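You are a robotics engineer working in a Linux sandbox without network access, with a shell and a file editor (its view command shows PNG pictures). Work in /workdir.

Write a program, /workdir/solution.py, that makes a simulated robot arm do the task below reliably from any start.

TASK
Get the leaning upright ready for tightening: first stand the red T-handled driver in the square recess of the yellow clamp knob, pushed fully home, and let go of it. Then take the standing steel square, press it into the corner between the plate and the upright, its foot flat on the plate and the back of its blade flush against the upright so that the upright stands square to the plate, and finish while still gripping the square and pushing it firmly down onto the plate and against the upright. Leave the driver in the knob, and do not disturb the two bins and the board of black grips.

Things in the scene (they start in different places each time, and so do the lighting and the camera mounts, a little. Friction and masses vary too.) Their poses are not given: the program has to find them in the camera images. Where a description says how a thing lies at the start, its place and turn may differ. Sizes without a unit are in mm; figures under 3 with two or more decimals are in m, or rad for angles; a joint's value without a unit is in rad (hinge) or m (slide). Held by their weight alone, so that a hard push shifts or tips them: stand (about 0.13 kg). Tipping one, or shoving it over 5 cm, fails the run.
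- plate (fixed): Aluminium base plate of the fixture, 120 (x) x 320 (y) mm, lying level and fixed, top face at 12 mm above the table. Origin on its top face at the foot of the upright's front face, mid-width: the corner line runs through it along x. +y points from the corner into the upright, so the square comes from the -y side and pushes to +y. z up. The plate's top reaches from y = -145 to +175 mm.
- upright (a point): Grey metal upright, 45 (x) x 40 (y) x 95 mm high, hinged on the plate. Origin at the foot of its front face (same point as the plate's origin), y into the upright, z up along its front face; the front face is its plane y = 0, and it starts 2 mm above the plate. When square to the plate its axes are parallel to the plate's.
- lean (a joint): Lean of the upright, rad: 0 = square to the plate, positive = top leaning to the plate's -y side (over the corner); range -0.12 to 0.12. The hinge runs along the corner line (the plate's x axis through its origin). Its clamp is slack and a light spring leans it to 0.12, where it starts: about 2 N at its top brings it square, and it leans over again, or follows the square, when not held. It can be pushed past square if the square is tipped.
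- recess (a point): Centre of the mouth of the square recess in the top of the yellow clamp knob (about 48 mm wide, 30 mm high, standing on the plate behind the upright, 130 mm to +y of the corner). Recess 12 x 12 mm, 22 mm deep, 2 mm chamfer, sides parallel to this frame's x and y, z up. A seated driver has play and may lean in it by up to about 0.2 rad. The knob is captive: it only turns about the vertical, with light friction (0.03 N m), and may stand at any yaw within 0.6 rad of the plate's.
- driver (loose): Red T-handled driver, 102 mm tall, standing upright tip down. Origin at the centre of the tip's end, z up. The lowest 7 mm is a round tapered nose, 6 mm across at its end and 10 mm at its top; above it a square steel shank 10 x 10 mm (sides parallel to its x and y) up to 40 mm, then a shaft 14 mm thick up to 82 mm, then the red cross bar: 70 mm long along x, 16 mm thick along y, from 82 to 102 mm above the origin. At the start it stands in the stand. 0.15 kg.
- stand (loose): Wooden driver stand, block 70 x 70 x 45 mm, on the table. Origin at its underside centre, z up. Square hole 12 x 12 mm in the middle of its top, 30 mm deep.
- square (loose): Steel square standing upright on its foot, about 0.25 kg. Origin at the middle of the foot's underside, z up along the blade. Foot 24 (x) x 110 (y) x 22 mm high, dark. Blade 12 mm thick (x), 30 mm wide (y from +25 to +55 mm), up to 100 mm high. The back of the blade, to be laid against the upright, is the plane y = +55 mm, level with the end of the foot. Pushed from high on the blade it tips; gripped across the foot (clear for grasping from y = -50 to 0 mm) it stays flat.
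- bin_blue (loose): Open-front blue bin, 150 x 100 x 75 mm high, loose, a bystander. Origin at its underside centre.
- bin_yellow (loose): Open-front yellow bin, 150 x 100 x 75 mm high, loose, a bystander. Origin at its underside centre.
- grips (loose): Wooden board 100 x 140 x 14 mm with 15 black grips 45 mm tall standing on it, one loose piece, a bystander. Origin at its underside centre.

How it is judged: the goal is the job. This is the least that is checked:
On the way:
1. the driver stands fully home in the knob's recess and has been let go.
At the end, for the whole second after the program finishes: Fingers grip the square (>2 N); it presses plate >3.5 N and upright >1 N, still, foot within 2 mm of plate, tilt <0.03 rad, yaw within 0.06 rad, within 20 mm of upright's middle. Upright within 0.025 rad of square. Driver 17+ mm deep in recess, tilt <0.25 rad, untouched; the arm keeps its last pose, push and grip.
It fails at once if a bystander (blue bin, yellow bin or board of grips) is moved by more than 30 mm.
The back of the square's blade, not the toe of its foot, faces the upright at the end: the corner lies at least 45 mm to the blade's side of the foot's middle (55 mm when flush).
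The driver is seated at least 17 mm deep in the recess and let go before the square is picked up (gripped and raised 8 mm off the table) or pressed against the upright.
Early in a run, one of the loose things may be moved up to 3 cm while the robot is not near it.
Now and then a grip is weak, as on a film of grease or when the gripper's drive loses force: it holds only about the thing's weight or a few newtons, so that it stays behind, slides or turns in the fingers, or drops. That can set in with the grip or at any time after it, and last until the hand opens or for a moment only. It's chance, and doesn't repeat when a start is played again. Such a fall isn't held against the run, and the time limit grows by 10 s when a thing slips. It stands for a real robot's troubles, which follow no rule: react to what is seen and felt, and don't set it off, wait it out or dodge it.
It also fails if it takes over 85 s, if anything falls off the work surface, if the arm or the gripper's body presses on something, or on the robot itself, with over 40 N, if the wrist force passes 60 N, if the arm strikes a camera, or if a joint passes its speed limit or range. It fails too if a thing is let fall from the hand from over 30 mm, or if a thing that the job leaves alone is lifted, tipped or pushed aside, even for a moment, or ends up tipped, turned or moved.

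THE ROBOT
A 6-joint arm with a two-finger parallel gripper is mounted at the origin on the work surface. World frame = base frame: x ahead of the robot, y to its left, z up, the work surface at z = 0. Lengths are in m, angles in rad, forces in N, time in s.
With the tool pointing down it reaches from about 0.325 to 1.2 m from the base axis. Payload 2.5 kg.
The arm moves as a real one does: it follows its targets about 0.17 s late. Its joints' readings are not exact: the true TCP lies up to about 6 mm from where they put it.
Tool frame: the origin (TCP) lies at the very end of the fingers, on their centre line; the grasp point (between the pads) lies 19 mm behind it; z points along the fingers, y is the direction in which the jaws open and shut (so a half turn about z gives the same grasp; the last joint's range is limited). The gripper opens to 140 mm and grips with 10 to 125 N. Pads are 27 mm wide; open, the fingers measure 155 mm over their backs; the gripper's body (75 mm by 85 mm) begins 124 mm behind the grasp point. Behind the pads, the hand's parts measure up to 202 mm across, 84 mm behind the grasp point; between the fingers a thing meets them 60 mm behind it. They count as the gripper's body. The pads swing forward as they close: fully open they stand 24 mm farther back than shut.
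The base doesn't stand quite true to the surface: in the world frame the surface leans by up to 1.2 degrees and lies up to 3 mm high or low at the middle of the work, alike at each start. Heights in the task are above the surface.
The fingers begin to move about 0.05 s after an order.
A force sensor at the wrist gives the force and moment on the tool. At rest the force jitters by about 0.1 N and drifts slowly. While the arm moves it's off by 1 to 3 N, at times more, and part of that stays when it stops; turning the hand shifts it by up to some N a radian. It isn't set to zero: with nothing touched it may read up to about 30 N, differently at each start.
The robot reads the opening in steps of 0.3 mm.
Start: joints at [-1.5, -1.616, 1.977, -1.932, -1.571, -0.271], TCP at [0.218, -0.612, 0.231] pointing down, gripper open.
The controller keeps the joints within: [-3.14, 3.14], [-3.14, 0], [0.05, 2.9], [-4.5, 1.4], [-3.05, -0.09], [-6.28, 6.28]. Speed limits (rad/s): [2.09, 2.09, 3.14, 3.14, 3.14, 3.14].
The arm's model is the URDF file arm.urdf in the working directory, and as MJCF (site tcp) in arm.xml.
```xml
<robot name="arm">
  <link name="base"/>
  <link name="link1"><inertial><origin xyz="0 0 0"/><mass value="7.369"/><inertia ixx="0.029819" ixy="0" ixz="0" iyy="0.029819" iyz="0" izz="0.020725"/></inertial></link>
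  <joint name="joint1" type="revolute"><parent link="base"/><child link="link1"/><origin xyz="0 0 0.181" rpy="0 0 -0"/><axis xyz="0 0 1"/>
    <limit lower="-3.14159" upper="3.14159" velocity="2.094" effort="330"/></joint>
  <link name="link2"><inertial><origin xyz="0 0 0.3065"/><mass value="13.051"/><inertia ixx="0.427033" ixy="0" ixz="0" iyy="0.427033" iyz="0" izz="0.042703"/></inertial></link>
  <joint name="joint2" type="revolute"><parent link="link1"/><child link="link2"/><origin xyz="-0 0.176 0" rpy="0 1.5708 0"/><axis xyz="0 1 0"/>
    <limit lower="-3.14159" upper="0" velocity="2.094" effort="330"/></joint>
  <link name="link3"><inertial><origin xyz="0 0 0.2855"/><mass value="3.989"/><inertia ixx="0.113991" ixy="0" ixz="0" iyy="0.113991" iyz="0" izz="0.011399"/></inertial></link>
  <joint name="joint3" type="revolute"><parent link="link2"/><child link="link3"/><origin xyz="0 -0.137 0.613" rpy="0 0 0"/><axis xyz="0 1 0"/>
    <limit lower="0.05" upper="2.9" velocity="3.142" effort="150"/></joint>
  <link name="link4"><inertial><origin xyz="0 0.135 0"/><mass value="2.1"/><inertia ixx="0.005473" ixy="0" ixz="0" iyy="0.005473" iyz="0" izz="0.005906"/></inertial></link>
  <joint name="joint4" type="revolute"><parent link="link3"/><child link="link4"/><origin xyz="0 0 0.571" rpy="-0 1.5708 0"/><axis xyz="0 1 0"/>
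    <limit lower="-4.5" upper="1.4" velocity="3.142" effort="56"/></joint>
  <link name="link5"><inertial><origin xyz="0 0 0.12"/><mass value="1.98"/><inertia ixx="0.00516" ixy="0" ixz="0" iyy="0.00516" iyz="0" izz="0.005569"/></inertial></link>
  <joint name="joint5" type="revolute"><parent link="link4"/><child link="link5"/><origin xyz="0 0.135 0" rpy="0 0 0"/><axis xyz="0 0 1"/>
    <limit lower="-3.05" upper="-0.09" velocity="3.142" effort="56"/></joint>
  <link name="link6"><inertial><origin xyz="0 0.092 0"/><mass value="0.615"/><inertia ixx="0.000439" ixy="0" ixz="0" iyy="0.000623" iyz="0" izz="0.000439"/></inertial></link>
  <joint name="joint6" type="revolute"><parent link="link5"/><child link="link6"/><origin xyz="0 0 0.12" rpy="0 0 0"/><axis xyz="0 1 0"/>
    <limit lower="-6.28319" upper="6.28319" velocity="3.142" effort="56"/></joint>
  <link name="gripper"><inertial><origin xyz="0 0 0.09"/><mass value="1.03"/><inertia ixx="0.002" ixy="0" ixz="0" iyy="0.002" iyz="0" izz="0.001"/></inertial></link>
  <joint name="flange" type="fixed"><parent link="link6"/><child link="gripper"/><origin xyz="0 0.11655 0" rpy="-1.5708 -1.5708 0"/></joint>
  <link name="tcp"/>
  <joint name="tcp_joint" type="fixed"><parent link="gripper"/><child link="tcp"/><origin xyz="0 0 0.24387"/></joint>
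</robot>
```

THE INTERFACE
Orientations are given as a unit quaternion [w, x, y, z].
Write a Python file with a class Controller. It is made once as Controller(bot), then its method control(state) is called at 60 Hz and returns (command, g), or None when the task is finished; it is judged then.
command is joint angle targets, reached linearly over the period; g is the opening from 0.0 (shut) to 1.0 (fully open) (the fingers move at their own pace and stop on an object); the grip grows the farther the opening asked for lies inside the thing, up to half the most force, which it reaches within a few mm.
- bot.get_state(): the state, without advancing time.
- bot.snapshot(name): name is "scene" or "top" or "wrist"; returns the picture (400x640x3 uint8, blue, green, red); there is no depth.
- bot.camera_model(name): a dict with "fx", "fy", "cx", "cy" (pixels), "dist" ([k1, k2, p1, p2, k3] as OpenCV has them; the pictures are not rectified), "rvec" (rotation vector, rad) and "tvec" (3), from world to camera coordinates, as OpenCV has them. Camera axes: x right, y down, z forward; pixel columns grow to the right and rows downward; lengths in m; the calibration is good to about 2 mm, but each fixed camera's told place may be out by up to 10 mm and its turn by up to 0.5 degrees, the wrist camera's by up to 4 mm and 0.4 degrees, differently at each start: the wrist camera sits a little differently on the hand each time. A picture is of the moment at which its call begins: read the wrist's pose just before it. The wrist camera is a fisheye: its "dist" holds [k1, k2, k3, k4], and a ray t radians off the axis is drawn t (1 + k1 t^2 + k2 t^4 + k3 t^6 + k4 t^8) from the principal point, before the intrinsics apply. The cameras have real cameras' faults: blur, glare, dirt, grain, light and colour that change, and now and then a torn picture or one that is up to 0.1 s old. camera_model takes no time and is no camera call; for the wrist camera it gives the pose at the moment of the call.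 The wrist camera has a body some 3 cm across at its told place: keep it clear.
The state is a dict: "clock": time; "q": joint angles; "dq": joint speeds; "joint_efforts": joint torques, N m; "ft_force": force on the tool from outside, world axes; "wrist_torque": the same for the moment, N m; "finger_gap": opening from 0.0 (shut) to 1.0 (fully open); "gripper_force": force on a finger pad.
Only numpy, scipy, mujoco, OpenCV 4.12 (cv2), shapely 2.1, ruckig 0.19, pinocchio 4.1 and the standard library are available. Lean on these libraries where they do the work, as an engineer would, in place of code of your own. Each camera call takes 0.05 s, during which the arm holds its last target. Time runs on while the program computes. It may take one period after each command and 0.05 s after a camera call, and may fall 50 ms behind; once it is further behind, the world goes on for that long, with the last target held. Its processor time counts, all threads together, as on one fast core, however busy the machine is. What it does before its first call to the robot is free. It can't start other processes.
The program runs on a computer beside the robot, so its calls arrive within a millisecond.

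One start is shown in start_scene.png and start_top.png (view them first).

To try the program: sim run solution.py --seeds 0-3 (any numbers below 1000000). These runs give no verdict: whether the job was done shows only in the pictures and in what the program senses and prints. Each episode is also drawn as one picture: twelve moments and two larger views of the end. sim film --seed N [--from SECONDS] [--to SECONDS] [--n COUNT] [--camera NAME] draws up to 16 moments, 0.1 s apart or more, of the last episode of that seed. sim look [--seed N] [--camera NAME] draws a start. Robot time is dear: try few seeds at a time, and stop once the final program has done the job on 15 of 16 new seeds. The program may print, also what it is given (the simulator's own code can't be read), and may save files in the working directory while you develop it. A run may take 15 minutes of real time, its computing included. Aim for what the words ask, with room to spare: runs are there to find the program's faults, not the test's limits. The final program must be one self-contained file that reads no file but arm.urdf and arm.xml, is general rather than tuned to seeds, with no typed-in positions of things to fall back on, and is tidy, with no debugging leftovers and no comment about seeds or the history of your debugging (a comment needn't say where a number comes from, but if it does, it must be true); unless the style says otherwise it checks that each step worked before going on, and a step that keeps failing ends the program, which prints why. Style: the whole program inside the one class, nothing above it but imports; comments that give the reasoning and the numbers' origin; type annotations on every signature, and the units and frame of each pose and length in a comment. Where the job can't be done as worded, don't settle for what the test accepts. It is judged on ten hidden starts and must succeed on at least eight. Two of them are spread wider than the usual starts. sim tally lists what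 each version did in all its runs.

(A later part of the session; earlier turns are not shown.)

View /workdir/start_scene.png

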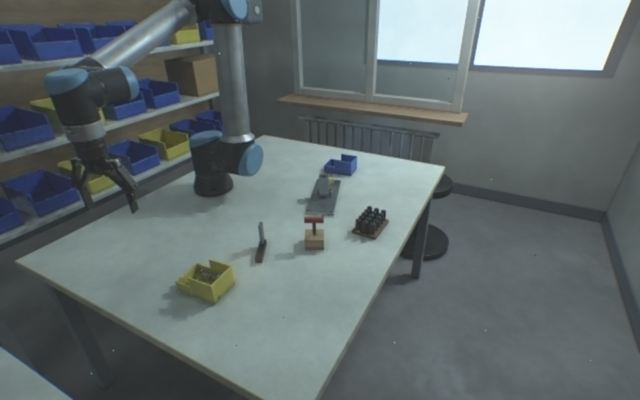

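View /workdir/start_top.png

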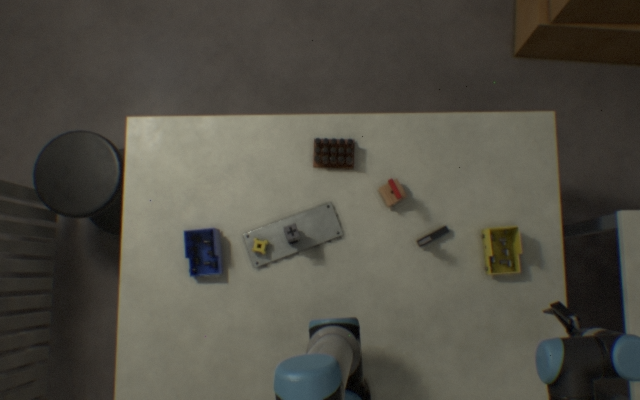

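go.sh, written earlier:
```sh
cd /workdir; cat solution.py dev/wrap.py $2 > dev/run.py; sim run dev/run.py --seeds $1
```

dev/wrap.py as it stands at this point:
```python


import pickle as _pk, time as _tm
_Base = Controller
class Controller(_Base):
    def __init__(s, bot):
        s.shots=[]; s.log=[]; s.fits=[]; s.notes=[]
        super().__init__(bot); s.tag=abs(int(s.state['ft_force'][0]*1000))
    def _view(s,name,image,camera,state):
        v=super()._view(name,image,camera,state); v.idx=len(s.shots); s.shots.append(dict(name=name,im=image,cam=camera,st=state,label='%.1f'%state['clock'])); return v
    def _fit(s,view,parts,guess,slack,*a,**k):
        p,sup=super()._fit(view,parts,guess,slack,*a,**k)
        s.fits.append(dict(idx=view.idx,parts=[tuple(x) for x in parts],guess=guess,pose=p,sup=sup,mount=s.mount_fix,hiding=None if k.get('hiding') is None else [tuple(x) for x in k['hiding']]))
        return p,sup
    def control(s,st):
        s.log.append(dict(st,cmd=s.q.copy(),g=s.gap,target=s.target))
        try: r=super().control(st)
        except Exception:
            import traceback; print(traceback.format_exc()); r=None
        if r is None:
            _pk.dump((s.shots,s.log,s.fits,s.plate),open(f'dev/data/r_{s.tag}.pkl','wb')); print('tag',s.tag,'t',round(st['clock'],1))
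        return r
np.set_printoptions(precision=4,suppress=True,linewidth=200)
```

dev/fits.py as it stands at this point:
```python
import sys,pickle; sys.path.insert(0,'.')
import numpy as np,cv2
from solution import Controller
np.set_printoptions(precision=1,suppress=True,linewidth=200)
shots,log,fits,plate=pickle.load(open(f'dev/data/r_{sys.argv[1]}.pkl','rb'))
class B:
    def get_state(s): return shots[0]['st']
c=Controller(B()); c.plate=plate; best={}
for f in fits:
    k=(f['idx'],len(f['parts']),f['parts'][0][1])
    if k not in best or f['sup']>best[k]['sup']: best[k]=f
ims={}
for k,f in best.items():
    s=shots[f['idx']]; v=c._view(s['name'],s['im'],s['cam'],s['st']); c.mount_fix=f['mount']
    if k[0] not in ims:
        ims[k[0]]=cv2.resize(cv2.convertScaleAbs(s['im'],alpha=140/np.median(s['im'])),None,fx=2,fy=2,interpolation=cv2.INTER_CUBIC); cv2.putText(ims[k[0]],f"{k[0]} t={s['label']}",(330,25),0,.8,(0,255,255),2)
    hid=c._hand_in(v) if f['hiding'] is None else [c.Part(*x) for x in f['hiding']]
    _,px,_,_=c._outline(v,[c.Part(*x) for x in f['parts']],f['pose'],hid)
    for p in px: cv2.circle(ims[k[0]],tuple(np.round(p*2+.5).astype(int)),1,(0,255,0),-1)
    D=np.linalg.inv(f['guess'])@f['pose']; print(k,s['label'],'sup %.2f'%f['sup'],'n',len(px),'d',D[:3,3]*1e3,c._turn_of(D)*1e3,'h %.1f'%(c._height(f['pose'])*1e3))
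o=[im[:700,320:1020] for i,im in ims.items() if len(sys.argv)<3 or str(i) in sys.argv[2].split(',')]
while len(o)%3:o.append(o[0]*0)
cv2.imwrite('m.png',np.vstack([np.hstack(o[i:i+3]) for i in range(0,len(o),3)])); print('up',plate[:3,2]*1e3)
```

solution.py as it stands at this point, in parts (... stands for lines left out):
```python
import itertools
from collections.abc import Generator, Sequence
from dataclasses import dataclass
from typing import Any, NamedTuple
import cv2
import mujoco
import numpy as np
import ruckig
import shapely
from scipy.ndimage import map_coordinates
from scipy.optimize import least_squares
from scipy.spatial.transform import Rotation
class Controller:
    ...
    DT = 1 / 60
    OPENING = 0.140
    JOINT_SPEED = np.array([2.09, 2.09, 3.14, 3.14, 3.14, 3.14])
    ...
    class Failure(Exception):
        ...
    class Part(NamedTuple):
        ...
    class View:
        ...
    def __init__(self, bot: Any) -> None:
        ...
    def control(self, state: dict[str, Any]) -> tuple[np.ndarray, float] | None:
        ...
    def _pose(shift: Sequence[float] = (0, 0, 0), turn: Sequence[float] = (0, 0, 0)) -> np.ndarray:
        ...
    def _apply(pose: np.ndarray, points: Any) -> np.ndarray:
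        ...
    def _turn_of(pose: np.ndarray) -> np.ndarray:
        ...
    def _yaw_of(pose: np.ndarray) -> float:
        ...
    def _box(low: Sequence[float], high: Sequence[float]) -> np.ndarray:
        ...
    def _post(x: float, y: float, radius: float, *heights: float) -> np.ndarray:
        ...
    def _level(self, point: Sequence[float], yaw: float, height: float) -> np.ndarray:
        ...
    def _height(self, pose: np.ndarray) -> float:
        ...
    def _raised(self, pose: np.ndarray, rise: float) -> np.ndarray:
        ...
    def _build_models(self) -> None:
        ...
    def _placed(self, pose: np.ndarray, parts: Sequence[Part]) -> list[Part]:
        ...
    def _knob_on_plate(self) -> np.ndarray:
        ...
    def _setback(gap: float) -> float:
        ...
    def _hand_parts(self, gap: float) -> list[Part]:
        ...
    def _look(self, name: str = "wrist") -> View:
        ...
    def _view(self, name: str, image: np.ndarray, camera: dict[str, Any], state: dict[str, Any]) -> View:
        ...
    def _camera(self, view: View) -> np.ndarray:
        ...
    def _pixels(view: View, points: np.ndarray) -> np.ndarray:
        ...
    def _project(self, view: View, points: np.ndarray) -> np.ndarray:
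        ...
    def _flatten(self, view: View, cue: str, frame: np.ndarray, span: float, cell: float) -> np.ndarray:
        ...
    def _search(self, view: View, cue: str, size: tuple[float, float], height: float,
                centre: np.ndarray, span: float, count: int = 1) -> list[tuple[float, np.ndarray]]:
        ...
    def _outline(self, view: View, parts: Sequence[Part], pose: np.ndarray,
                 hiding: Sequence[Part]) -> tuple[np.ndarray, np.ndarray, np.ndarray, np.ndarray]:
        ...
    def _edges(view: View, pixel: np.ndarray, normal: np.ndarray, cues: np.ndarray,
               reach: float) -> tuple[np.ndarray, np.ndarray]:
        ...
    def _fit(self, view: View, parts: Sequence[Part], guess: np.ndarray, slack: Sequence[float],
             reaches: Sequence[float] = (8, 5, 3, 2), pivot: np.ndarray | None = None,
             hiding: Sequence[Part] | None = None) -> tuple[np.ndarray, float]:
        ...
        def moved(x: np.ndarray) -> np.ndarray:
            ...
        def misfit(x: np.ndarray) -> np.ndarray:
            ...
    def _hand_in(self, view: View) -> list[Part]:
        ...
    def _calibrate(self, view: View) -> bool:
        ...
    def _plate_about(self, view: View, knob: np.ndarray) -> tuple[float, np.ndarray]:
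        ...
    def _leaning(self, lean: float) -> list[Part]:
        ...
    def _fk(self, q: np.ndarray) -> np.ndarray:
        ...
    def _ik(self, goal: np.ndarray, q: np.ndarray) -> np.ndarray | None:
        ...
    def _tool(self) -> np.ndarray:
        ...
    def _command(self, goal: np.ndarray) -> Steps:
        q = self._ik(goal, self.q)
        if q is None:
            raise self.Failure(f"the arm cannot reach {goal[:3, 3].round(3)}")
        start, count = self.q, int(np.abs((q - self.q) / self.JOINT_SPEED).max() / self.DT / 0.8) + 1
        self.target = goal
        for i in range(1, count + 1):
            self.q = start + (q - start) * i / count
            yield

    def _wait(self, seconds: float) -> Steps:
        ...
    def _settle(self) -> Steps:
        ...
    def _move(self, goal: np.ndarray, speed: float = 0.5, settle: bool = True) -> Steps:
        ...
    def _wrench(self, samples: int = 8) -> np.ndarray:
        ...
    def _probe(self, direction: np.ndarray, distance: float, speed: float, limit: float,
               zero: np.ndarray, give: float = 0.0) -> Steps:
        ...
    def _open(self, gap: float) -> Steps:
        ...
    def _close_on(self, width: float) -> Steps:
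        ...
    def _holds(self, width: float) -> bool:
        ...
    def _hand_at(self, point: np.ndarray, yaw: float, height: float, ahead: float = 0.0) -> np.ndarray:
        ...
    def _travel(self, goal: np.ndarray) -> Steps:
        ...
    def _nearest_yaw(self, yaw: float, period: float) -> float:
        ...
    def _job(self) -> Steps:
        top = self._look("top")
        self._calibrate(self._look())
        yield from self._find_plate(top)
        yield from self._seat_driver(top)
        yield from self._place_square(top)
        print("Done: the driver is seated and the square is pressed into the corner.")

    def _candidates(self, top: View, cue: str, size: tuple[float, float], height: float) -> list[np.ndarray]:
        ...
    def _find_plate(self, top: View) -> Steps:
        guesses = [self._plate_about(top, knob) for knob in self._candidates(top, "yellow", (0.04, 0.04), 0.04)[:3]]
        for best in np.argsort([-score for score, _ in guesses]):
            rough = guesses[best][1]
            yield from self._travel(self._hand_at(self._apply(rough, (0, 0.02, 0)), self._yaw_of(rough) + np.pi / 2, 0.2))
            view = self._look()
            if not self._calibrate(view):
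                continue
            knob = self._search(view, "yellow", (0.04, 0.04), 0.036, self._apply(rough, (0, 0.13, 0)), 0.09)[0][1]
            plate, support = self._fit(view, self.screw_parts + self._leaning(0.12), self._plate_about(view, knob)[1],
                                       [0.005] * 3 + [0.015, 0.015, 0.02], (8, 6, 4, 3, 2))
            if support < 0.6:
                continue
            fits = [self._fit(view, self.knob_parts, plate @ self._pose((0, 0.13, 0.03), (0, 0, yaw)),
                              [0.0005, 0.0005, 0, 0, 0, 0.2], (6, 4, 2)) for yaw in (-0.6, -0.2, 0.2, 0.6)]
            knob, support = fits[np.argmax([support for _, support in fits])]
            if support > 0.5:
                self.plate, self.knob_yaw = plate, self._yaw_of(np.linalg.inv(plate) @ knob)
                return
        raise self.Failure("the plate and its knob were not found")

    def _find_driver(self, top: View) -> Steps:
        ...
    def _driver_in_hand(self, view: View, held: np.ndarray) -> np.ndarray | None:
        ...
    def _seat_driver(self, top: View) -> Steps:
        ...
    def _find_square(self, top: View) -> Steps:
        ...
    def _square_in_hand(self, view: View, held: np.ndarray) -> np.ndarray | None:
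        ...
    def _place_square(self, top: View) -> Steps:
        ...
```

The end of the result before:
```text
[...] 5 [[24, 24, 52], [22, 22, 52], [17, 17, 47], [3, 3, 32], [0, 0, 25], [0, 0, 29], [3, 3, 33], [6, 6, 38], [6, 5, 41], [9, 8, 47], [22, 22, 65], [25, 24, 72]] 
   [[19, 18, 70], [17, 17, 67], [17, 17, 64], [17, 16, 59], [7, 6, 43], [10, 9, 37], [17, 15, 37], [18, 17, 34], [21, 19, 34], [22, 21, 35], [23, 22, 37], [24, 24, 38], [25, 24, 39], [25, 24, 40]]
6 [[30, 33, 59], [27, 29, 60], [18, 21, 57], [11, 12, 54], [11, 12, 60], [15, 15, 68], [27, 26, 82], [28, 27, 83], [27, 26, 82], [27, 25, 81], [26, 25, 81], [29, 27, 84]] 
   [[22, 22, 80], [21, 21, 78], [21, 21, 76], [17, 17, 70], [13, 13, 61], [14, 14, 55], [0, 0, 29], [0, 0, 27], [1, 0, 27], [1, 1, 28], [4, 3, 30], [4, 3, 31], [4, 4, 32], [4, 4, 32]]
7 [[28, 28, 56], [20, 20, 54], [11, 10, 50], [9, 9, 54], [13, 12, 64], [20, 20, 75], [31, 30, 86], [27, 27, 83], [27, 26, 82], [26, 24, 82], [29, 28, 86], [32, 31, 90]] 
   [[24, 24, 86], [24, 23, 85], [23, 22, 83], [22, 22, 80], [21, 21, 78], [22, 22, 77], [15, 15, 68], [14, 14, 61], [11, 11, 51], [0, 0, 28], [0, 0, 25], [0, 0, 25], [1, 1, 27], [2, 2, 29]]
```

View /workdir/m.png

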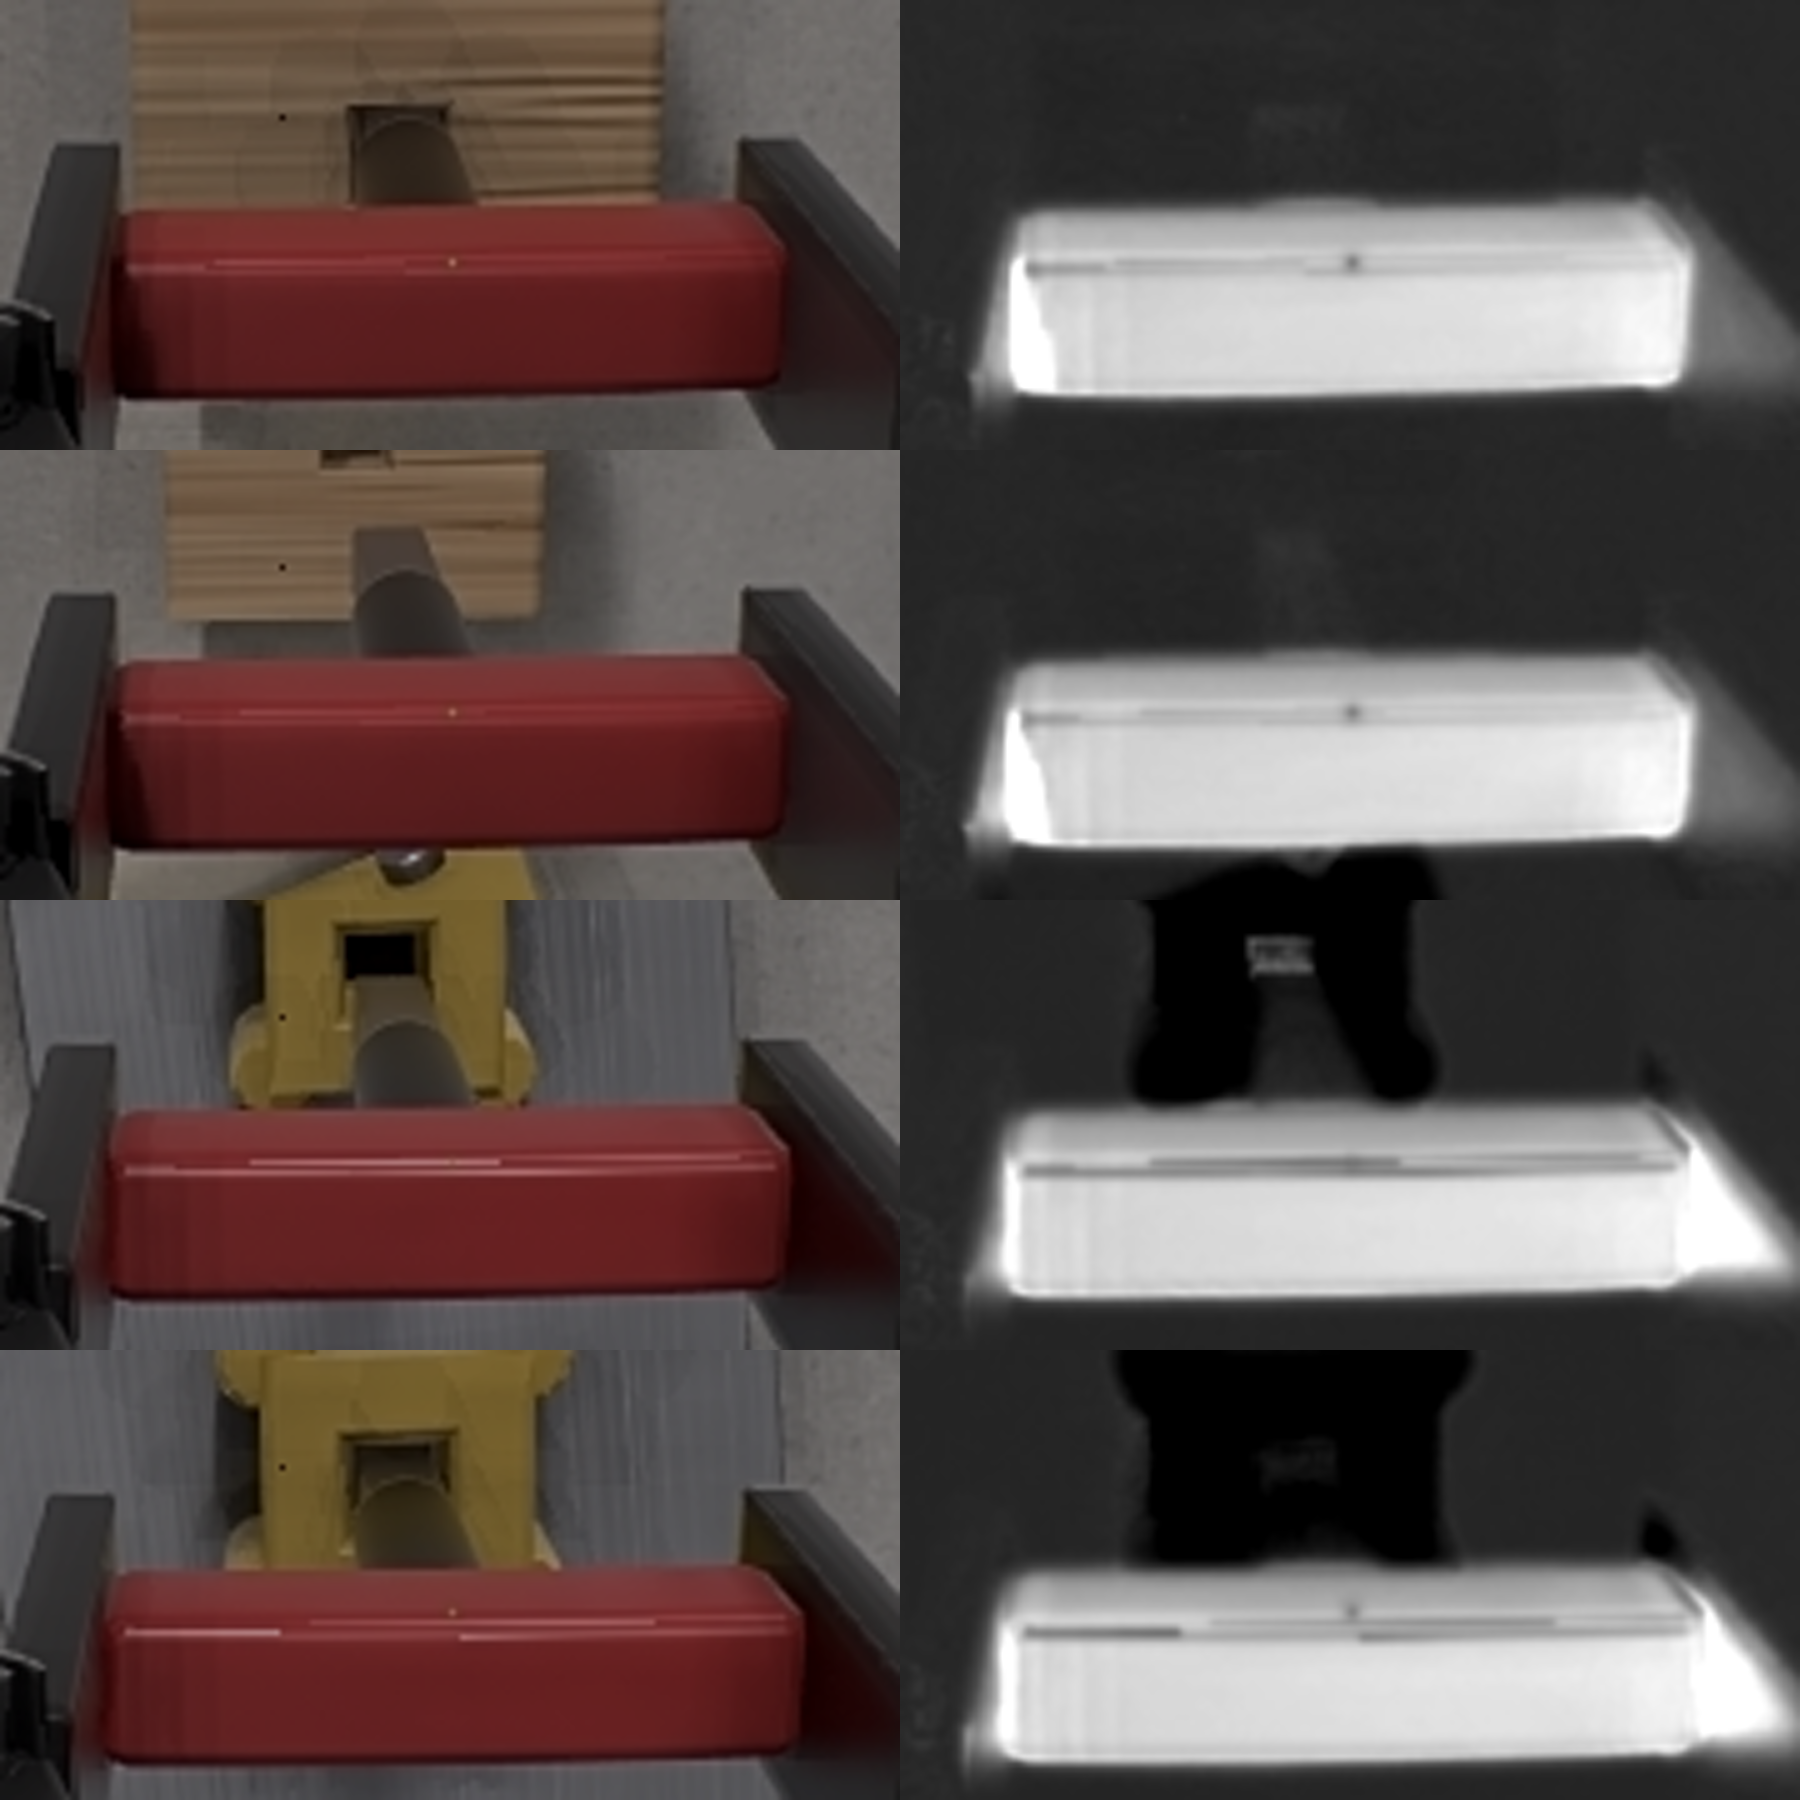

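```bash
cd /workdir; cp solution.py dev/v0.py; cat > solution.py <<'E'
import itertools
from collections.abc import Callable, Generator, Sequence
from dataclasses import dataclass
from typing import Any, NamedTuple

import cv2
import mujoco
import numpy as np
import ruckig
import shapely
from scipy.ndimage import map_coordinates
from scipy.optimize import least_squares
from scipy.spatial.transform import Rotation


class Controller:
    """Seats the T-handled driver in the knob, then presses the square into the corner.

    The top camera tells roughly where things are. The wrist camera, calibrated on the
    hand's own pads, then fits each thing's outline, on the table and again in the hand.
    The last millimetres are felt with the wrist sensor. A step that slips is started again.

    Units are m, rad, N and s, except that the shapes given to _box and _post are in mm.
    A pose is a 4 x 4 matrix in the world frame unless its comment names another frame.
    Each thing's own frame is the one in the task. A height is taken above the table, along
    the plate's normal. Methods returning Steps are generators that yield once per period.
    """

    Steps = Generator[None, None, Any]

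    DT = 1 / 60
    OPENING = 0.140  # m, between the open pads
    JOINT_SPEED = np.array([2.09, 2.09, 3.14, 3.14, 3.14, 3.14])  # rad/s, the arm's limits
    ATTEMPTS = 5  # tries at each half of the job

    PLATE_TOP = 0.012  # m above the table
    KNOB = (0.0, 0.130, 0.030)  # m, mouth of the recess in the plate's frame
    RECESS_DEPTH = 0.022  # m
    START_LEAN = 0.12  # rad, of the untouched upright
    BAR = (0.0, 0.0, 0.092)  # m, middle of the cross bar in the driver's frame
    BAR_LENGTH = 0.070  # m
    FOOT_WIDTH = 0.024  # m
    HEEL = 0.055  # m, y of the blade's back in the square's frame
    FOOT_GRIP = (0.0, -0.020, 0.004)  # m, TCP in the square's frame: tips just clear of the ground
    CLEAR_HEIGHT = 0.145  # m, passes over the tallest thing, the seated driver (0.122)

    # The task asks for 3.5 N on the plate and 1 N on the upright. Each contact's friction can
    # take a share of the other's load, so both pushes are several times that.
    PUSH_DOWN = 16.0  # N
    PUSH_AHEAD = 9.0  # N

    class Failure(Exception):
        """The job cannot go on."""

    class Retry(Exception):
        """This attempt has failed, but another may work."""

    class Part(NamedTuple):
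        """A convex piece of a thing."""

        corners: np.ndarray  # m, n x 3, in the thing's frame
        cue: str  # the picture in which it stands out; "" if it only hides other parts
        layer: int  # it hides the outlines of parts whose layer is not higher

    @dataclass
    class View:
        """A picture and what is needed to measure in it."""

        image: np.ndarray
        cues: dict[str, np.ndarray]
        matrix: np.ndarray  # pixels, intrinsics
        dist: np.ndarray
        told: np.ndarray  # camera pose as told, world frame
        tool: np.ndarray  # TCP pose, world frame
        gap: float  # m, between the pads
        on_wrist: bool

    def __init__(self, bot: Any) -> None:
        cv2.setNumThreads(1)
        self.bot = bot
        self.model = mujoco.MjModel.from_xml_path("arm.xml")
        self.data = mujoco.MjData(self.model)
        self._build_shapes()
        self.state = bot.get_state()
        self.forces: list[np.ndarray] = []  # N, world axes, the latest readings
        self.q = np.array(self.state["q"])  # rad, commanded joints
        self.gap = self.OPENING  # m, commanded opening
        self.target = self._fk(self.q)  # commanded TCP pose
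        self.park = self.target  # TCP pose at the start, out of the top camera's way
        self.mount_fix = np.eye(4)  # true wrist camera pose in the told camera's frame
        self.plate = self._pose((0, 0, self.PLATE_TOP))  # only sets the level until the plate is seen
        self.knob_yaw = 0.0  # rad, in the plate's frame
        self.bystanders = shapely.Polygon()  # m, world x and y, footprints
        self.stand = shapely.Polygon()  # m, world x and y, footprint
        self.job = self._job()

    def control(self, state: dict[str, Any]) -> tuple[np.ndarray, float] | None:
        self.state = state
        self.forces = self.forces[-7:] + [np.array(state["ft_force"])]
        try:
            next(self.job)
        except StopIteration:
            return None
        except self.Failure as why:
            print(f"Stopped: {why}.")
            return None
        return self.q, self.gap / self.OPENING

    # ------------------------------------------------------------------ the job

    def _job(self) -> Steps:
        top = self._look("top")
        self._calibrate(self._look())
        yield from self._find_plate(top)
        yield from self._keep_trying("seating the driver", self._seat_driver, self._spot_driver, top)
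        yield from self._keep_trying("pressing the square home", self._place_square, self._spot_square, top)
        print("Done: the driver is seated and the square is pressed into the corner.")

    def _keep_trying(self, name: str, step: Callable[[np.ndarray], Steps],
                     spot: Callable[[View], list[np.ndarray]], top: View) -> Steps:
        """Runs step(rough pose of the thing) until it works.

        A step returns False if the thing is not there. After a slip it is sought where the hand
        lost it, and failing that with the top camera again, the arm parked.
        """
        hints = spot(top)
        for _ in range(self.ATTEMPTS):
            try:
                for hint in hints[:3]:
                    if (yield from step(hint)):
                        return
                print(f"{name}: the thing is not where it was expected")
                yield from self._travel(self.park)
                hints = spot(self._look("top"))
            except self.Retry as why:
                print(f"{name}: {why}")
                hints = [self._level(self.target[:3, 3], self._yaw_of(self.plate), 0)]
                yield from self._rise()
        raise self.Failure(f"{name} failed {self.ATTEMPTS} times")

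    # ---------------------------------------------------------------- the plate

    def _find_plate(self, top: View) -> Steps:
        """Measures the plate, whose normal also gives the table's lean, and the knob's yaw."""
        guesses = [self._plate_about(top, knob) for knob in self._spot(top, "yellow", (0.04, 0.04), 0.04)[:3]]
        for index in np.argsort([-score for score, _ in guesses]):
            rough = guesses[index][1]
            # From 0.2 m above its middle all four screws are in view.
            yield from self._travel(self._hand_at(self._apply(rough, (0, 0.02, 0)), self._ahead_yaw(rough), 0.2))
            view = self._look()
            if not self._calibrate(view):
                continue
            knob = self._search(view, "yellow", (0.04, 0.04), 0.036, self._apply(rough, self.KNOB), 0.09)[0]
            plate, support = self._fit(view, self.screw_parts + self._leaning_cross(),
                                       [self._plate_about(view, knob)[1]], (0.005, 0.005, 0.005, 0.015, 0.015, 0.02))
            knob, knob_support = self._fit(
                view, self.knob_parts, [plate @ self._pose(self.KNOB, (0, 0, yaw)) for yaw in (-0.6, -0.2, 0.2, 0.6)],
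                (0.0005, 0.0005, 0, 0, 0, 0.2))
            if support > 0.6 and knob_support > 0.5:
                self.plate, self.knob_yaw = plate, self._yaw_of(np.linalg.inv(plate) @ knob)
                self.bystanders = self._bulky_things(top, plate[:3, 3] - rough[:3, 3])
                return
        raise self.Failure("the plate and its knob were not found")

    def _plate_about(self, view: View, knob: np.ndarray) -> tuple[float, np.ndarray]:
        """Swings the plate about the knob until its screws and cross lie on dark spots: (score, pose)."""
        scale = view.matrix[0, 0] / np.linalg.norm(self._camera(view)[:3, 3] - knob[:3, 3])  # pixels per m
        spots = cv2.morphologyEx(view.cues["dark"], cv2.MORPH_TOPHAT, self._disc(2 * round(0.008 * scale) + 3))
        spots = cv2.GaussianBlur(np.minimum(spots, 0.25), (0, 0), 0.003 * scale)
        marks = [part.corners.mean(axis=0) for part in self.screw_parts + self._leaning_cross()[:1]]
        poses = [self._level(knob[:3, 3], yaw, self.PLATE_TOP) @ self._pose((0, -self.KNOB[1], 0))
                 for yaw in np.radians(np.arange(0, 360, 0.5))]
        pixels = self._project(view, np.vstack([self._apply(pose, marks) for pose in poses]))
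        hits = map_coordinates(spots, pixels.T[::-1], order=1).reshape(len(poses), -1)
        scores = np.sqrt(hits + 1e-3).mean(axis=1)  # the root favours five faint hits over one strong one
        return float(scores.max()), poses[scores.argmax()]

    def _bulky_things(self, top: View, correction: np.ndarray) -> shapely.Geometry:
        """Footprints of all that is over 44 mm wide and unlike the table, in colour or darkness.

        The narrower square drops out. correction (m, world) is the top camera's error at the plate.
        """
        image = top.image.astype(np.float32)
        small = cv2.resize(top.image, None, fx=0.25, fy=0.25, interpolation=cv2.INTER_AREA)
        table = cv2.resize(cv2.medianBlur(small, 31), image.shape[1::-1])
        ratio = (cv2.GaussianBlur(image, (0, 0), 1) + 8) / (table + 8.0)
        odd = np.maximum(np.ptp(ratio, axis=2) / ratio.mean(axis=2) / 0.15, (1 - ratio.mean(axis=2)) / 0.4)
        cell, frame = 0.004, self._level(self.plate[:3, 3], 0, 0.03)
        mask = (self._flatten(top, odd.astype(np.float32), frame, 0.7, cell) > 1).astype(np.uint8)
        mask = cv2.morphologyEx(cv2.morphologyEx(mask, cv2.MORPH_CLOSE, self._disc(3)), cv2.MORPH_OPEN, self._disc(12))
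        origin = frame[:2, 3] + correction[:2]
        shapes = [shapely.Polygon((ring[:, 0] - len(mask) // 2) * cell + origin).buffer(0)
                  for ring in cv2.findContours(mask, cv2.RETR_EXTERNAL, cv2.CHAIN_APPROX_SIMPLE)[0] if len(ring) > 3]
        plate = self._footprint(self.plate, self.plate_corners).buffer(0.01)
        return shapely.union_all(shapes).difference(plate).buffer(-0.01).buffer(0.01).simplify(0.002)

    # --------------------------------------------------------------- the driver

    def _spot_driver(self, top: View) -> list[np.ndarray]:
        """Rough poses, their x along the bar."""
        bars = self._spot(top, "red", (0.016, self.BAR_LENGTH), 0.08)
        return [bar @ self._pose(turn=(0, 0, np.pi / 2)) for bar in bars[:1]]

    def _seat_driver(self, hint: np.ndarray) -> Steps:
        found = yield from self._find_driver(hint)
        if found is None:
            return False
        driver, place = found
        held = yield from self._pick_driver(driver, place)
        mouth = self._mouth_for(held)
        yield from self._carry_driver(held, mouth, place)
        yield from self._insert_driver(held, mouth)
        # Once let go it may lean 0.2 rad, which moves the bar 18 mm: open beyond that.
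        yield from self._open(0.115)
        yield from self._move(self._raised(self.target, 0.06), 0.2)
        view = self._look()
        bar = self._search(view, "red", (0.018, self.BAR_LENGTH), 0.112, mouth[:3, 3], 0.07)[0]
        driver, support = self._fit_standing_bar(view, bar)
        offset = self._apply(np.linalg.inv(mouth) @ driver, self.BAR) - self.BAR  # m, mouth's frame
        # One picture gives this height to a few mm; stuck on the chamfer it would stand 13 mm higher.
        if support < 0.5 or np.linalg.norm(offset[:2]) > 0.03 or offset[2] > 0.009 - self.RECESS_DEPTH:
            raise self.Retry("it is not standing in the recess")
        return True

    def _find_driver(self, hint: np.ndarray) -> Steps:
        """Returns (driver's pose, "stand" or "knob" or "lying"), or None."""
        for _ in range(2):
            yaw = self._nearest_yaw(self._ahead_yaw(hint), np.pi)
            yield from self._travel(self._hand_at(hint[:3, 3], yaw, 0.16, 0.02))
            view = self._look()
            bar = self._search(view, "red", (0.018, self.BAR_LENGTH), 0.11, hint[:3, 3], 0.14)[0]
            driver, support = self._fit_standing_bar(view, bar)
            found = self._in_hole(view, driver) if support > 0.55 else None
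            if found is None:
                bar = self._search(view, "red", (0.02, self.BAR_LENGTH), 0.018, hint[:3, 3], 0.25)[0]
                driver, support = self._fit_lying_driver(view, bar)
                if support < 0.55:
                    return None
                found = driver, "lying"
            middle = self._apply(found[0], self.BAR)
            if np.linalg.norm((middle - hint[:3, 3])[:2]) < 0.06:
                break
            hint = self._level(middle, self._yaw_of(driver), 0)  # seen too obliquely: look from above it
        return found

    def _fit_standing_bar(self, view: View, bar: np.ndarray) -> tuple[np.ndarray, float]:
        guess = self._level(bar[:3, 3], self._ahead_yaw(bar), 0.017)
        return self._fit(view, self.driver_parts[:1], [guess], (0.004, 0.004, 0.004, 0.03, 0.03, 0.1), self.BAR)

    def _fit_lying_driver(self, view: View, bar: np.ndarray) -> tuple[np.ndarray, float]:
        """The pose has its y up. The shaft may leave the bar on either side, and the plate's edge may tilt it."""
        guesses = [self._level(bar[:3, 3], self._ahead_yaw(bar) + turn, self._ground(bar[:3, 3]) + 0.008)
                   @ self._pose(turn=(np.pi / 2 - 0.04, 0, 0)) @ self._pose(np.negative(self.BAR))
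                   for turn in np.add.outer((0, np.pi), (-0.08, 0.08)).ravel()]
        return self._fit(view, self.driver_parts, guesses, (0.005, 0.002, 0.005, 0.04, 0.1, 0.04), self.BAR)

    def _in_hole(self, view: View, driver: np.ndarray) -> tuple[np.ndarray, str] | None:
        """Completes a standing driver's pose: its axis runs from the bar to the hole it stands in."""
        bar = self._apply(driver, self.BAR)
        tip, place = self._apply(self.plate, np.subtract(self.KNOB, (0, 0, self.RECESS_DEPTH))), "knob"
        if np.linalg.norm((bar - tip)[:2]) > 0.04:
            stand, support = self._fit(view, self.stand_parts, [self._level(bar, self._yaw_of(driver), 0)],
                                       (0.004, 0.004, 0.001, 0, 0, 0.1), hidden_by=self._placed(driver, self.driver_parts))
            if support < 0.4:
                return None
            tip, place = self._apply(stand, (0, 0, 0.015)), "stand"  # its hole ends 15 mm above the table
            self.stand = self._footprint(stand, self.stand_parts[0].corners)
        upright = self._level(tip, self._yaw_of(driver), self._height(tip))
        across = self._apply(np.linalg.inv(upright), bar)[1]
        # The lean along the bar is left out: the pads will take it away as they close.
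        return upright @ self._pose(turn=(-np.arcsin(across / self.BAR[2]), 0, 0)), place

    def _pick_driver(self, driver: np.ndarray, place: str) -> Steps:
        """Grips the bar by its ends, which leaves the shank in the wrist camera's sight.

        Returns the driver's pose in the tool frame.
        """
        bar = self._apply(driver, self.BAR)
        if place == "lying":
            # Tilted 0.45 rad here, the hand need only tilt 1.1 rad the other way to stand it up.
            tilt = 0.45
            yaw = float(np.arctan2(-driver[1, 2], -driver[0, 2]))
            ends = [self._ground(self._apply(driver, (x, 0, self.BAR[2]))) for x in (-0.045, 0.045)]
            # The pad's low corner, 13.5 mm off its middle, stays 2 mm above the ground.
            pad = self._hand_at(bar, yaw, max(ends) + 0.002 + 0.0135 * np.sin(tilt), -0.002)
            grasp = pad @ self._pose(turn=(0, tilt, 0)) @ self._pose((0, 0, self._setback(self.BAR_LENGTH)))
        else:
            grasp = self._hand_at(bar, self._nearest_yaw(self._ahead_yaw(driver), np.pi), self._height(bar) - 0.019)
        self.gap = 0.115 if place == "knob" else 0.086
        if place == "lying":
            yield from self._move(self._raised(grasp, 0.13), settle=False)
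        yield from self._move(self._raised(grasp, 0.03), 0.3)
        blocked = yield from self._probe(-self._up(), 0.03, 0.035, 5, self._force())
        if blocked and self._height(self.target[:3, 3]) > self._height(bar) + 0.002:
            raise self.Retry("the fingers were blocked on the way down")
        yield from self._close_on(self.BAR_LENGTH)
        # Its height is known while it still rests in its place; the picture adds where the pads have it.
        view = self._look()
        seen, support = self._fit(view, self.driver_parts[:2], [driver], (0.002, 0.002, 0.0003, 0.01, 0.02, 0.03)
                                  if place != "lying" else (0.003, 0.001, 0.002, 0.04, 0.03, 0.03), self.BAR)
        return np.linalg.inv(view.tool) @ (seen if support > 0.5 else driver)

    def _driver_in_hand(self, view: View, held: np.ndarray) -> np.ndarray:
        """Updates the driver's pose in the tool frame. Slipping, it slides along its shaft or turns about the bar."""
        if not self._holds(self.BAR_LENGTH):
            raise self.Retry("it has dropped")
        for slides, turns in (((0,), (0, -0.07, 0.07)), (np.arange(-0.016, 0.03, 0.008), (-0.3, -0.15, 0, 0.15, 0.3))):
            guesses = [view.tool @ held @ self._about(self.BAR, self._pose((0, 0, slide), (turn, 0, 0)))
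                       for slide in slides for turn in turns]
            seen, support = self._fit(view, self.driver_parts, guesses, (0.0007, 0.0004, 0.004, 0.08, 0.01, 0.01), self.BAR)
            if support > 0.65:
                break
        return np.linalg.inv(view.tool) @ seen if support > 0.45 else held

    def _mouth_for(self, held: np.ndarray) -> np.ndarray:
        """The recess's pose, in whichever of its four turns suits the hand best."""
        mouths = [self.plate @ self._pose(self.KNOB, (0, 0, self.knob_yaw + k * np.pi / 2)) for k in range(4)]
        wanted = self.plate[:3, 1]
        if held[2, 2] > -0.9:  # a tilted hand leans outwards, away from the upright and the arm's base
            wanted = wanted + mouths[0][:3, 3] / np.linalg.norm(mouths[0][:3, 3])
        return mouths[int(np.argmax([(mouth @ np.linalg.inv(held))[:3, 0] @ wanted for mouth in mouths]))]

    def _carry_driver(self, held: np.ndarray, mouth: np.ndarray, place: str) -> Steps:
        if place == "knob":
            return
        # A short lift shows whether the grip holds while letting go is still harmless.
        yield from self._probe(self._up(), 0.016, 0.04, 10, self._force())
        lifted = self._driver_in_hand(self._look(), held)
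        if np.linalg.norm(self._apply(lifted, self.BAR) - self._apply(held, self.BAR)) > 0.003 or self._grip_is_weak():
            yield from self._set_down(0.016, 0.086)
            raise self.Retry("the grip did not hold")
        # The tip travels 18 mm above the upright (107 mm), the tallest thing on the way.
        over = self._raised(mouth, 0.083) @ np.linalg.inv(held)
        rise = self._height(over[:3, 3]) - self._height(self.target[:3, 3])
        yield from self._move(self._raised(self.target, rise), 0.2, settle=False, holding=self.BAR_LENGTH)
        yield from self._move(over, 0.3, settle=False, holding=self.BAR_LENGTH)

    def _insert_driver(self, held: np.ndarray, mouth: np.ndarray) -> Steps:
        """Pushes the tip to the bottom of the recess; returns with the driver still gripped."""
        up = self._up()
        # The nose finds the chamfer from 5 mm off, so misses are followed up in steps of 3 mm (mouth's frame).
        for nudge in ((0, 0, 0), (0, 0.003, 0), (0, -0.003, 0), (0.003, 0, 0), (-0.003, 0, 0)):
            yield from self._move(self._raised(mouth, 0.014) @ np.linalg.inv(held), 0.2, holding=self.BAR_LENGTH)
            # Tip and knob are measured in one picture, so the arm's and the camera's errors cancel.
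            view = self._look()
            held = self._driver_in_hand(view, held)
            parts = self.screw_parts + self._placed(self._pose(self.KNOB, (0, 0, self.knob_yaw)), self.knob_parts)
            plate, support = self._fit(view, parts, [self.plate], (0.002, 0.002, 0.0005, 0, 0, 0),
                                       hidden_by=self._placed(view.tool @ held, self.driver_parts))
            aim = plate @ np.linalg.inv(self.plate) @ mouth if support > 0.5 else mouth
            yield from self._move(self._raised(aim @ self._pose(nudge), 0.004) @ np.linalg.inv(held), 0.1)
            zero = self._force()
            for _ in range(3):
                left = self._apply(np.linalg.inv(aim) @ self.target @ held, (0, 0, 0))[2] + self.RECESS_DEPTH
                stopped = yield from self._probe(-up, left + 0.005, 0.01, 7, zero, give=0.0015)
                depth = -(np.linalg.inv(aim) @ self._tool() @ held)[2, 3]
                if not stopped or depth > self.RECESS_DEPTH - 0.005:
                    break
                yield from self._press(5 * up, zero, 0.5, gain=0.0003)  # time to slide off the chamfer
            yield from self._wait(0.15)
            view = self._look()
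            held = self._driver_in_hand(view, held)
            depth = -(np.linalg.inv(aim) @ view.tool @ held)[2, 3]
            if depth > self.RECESS_DEPTH - 0.005:
                return
            if depth > 0.011 or (depth > 0.004 and not stopped):  # the nose is in: it can be let go and gripped anew
                yield from self._open(0.115)
                raise self.Retry("it stuck or slid before it was home")
        raise self.Failure("the driver's tip does not find the recess")

    # --------------------------------------------------------------- the square

    def _spot_square(self, top: View) -> list[np.ndarray]:
        feet = self._spot(top, "dark", (self.FOOT_WIDTH, 0.092), 0.02)
        return [foot for foot in feet if self.bystanders.distance(shapely.Point(foot[:2, 3])) > 0.005]

    def _place_square(self, hint: np.ndarray) -> Steps:
        square = yield from self._find_square(hint)
        if square is None:
            return False
        if square[:3, 2] @ self._up() < 0.7:
            yield from self._stand_square_up(square)
            raise self.Retry("it had toppled, and has been stood up")
        held = yield from self._pick_square(square)
        try:
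            yield from self._carry_square(held)
            yield from self._press_square(held)
        except self.Retry:
            yield from self._set_down(self._height(self.target[:3, 3]) - 0.002, 0.044)
            raise
        return True

    def _find_square(self, hint: np.ndarray) -> Steps:
        """Returns the square's pose, standing or on its side, or None."""
        self.gap = 0.115  # the fingers out of the picture's middle
        for _ in range(2):
            yaw = self._nearest_yaw(self._ahead_yaw(hint), np.pi)
            yield from self._travel(self._hand_at(hint[:3, 3], yaw, self.CLEAR_HEIGHT, 0.02))
            view = self._look()
            square, best = None, 0.55
            for foot in self._search(view, "dark", (self.FOOT_WIDTH, 0.092), 0.02, hint[:3, 3], 0.17, 3):
                for guesses, slack in self._square_postures(foot):
                    pose, support = self._fit(view, self.square_parts, guesses, slack) if best < 0.75 else (None, 0)
                    if support > best:
                        square, best = pose, support
            if square is None or np.linalg.norm((square - hint)[:2, 3]) < 0.06:
                break
            hint = self._level(square[:3, 3], self._ahead_yaw(square, -np.pi / 2), 0)
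        return square

    def _square_postures(self, foot: np.ndarray) -> list[tuple[list[np.ndarray], Sequence[float]]]:
        """Ways the square may rest, given the dark bar that its foot makes: (poses to try, slack of the fit)."""
        def flat(height: float) -> list[np.ndarray]:
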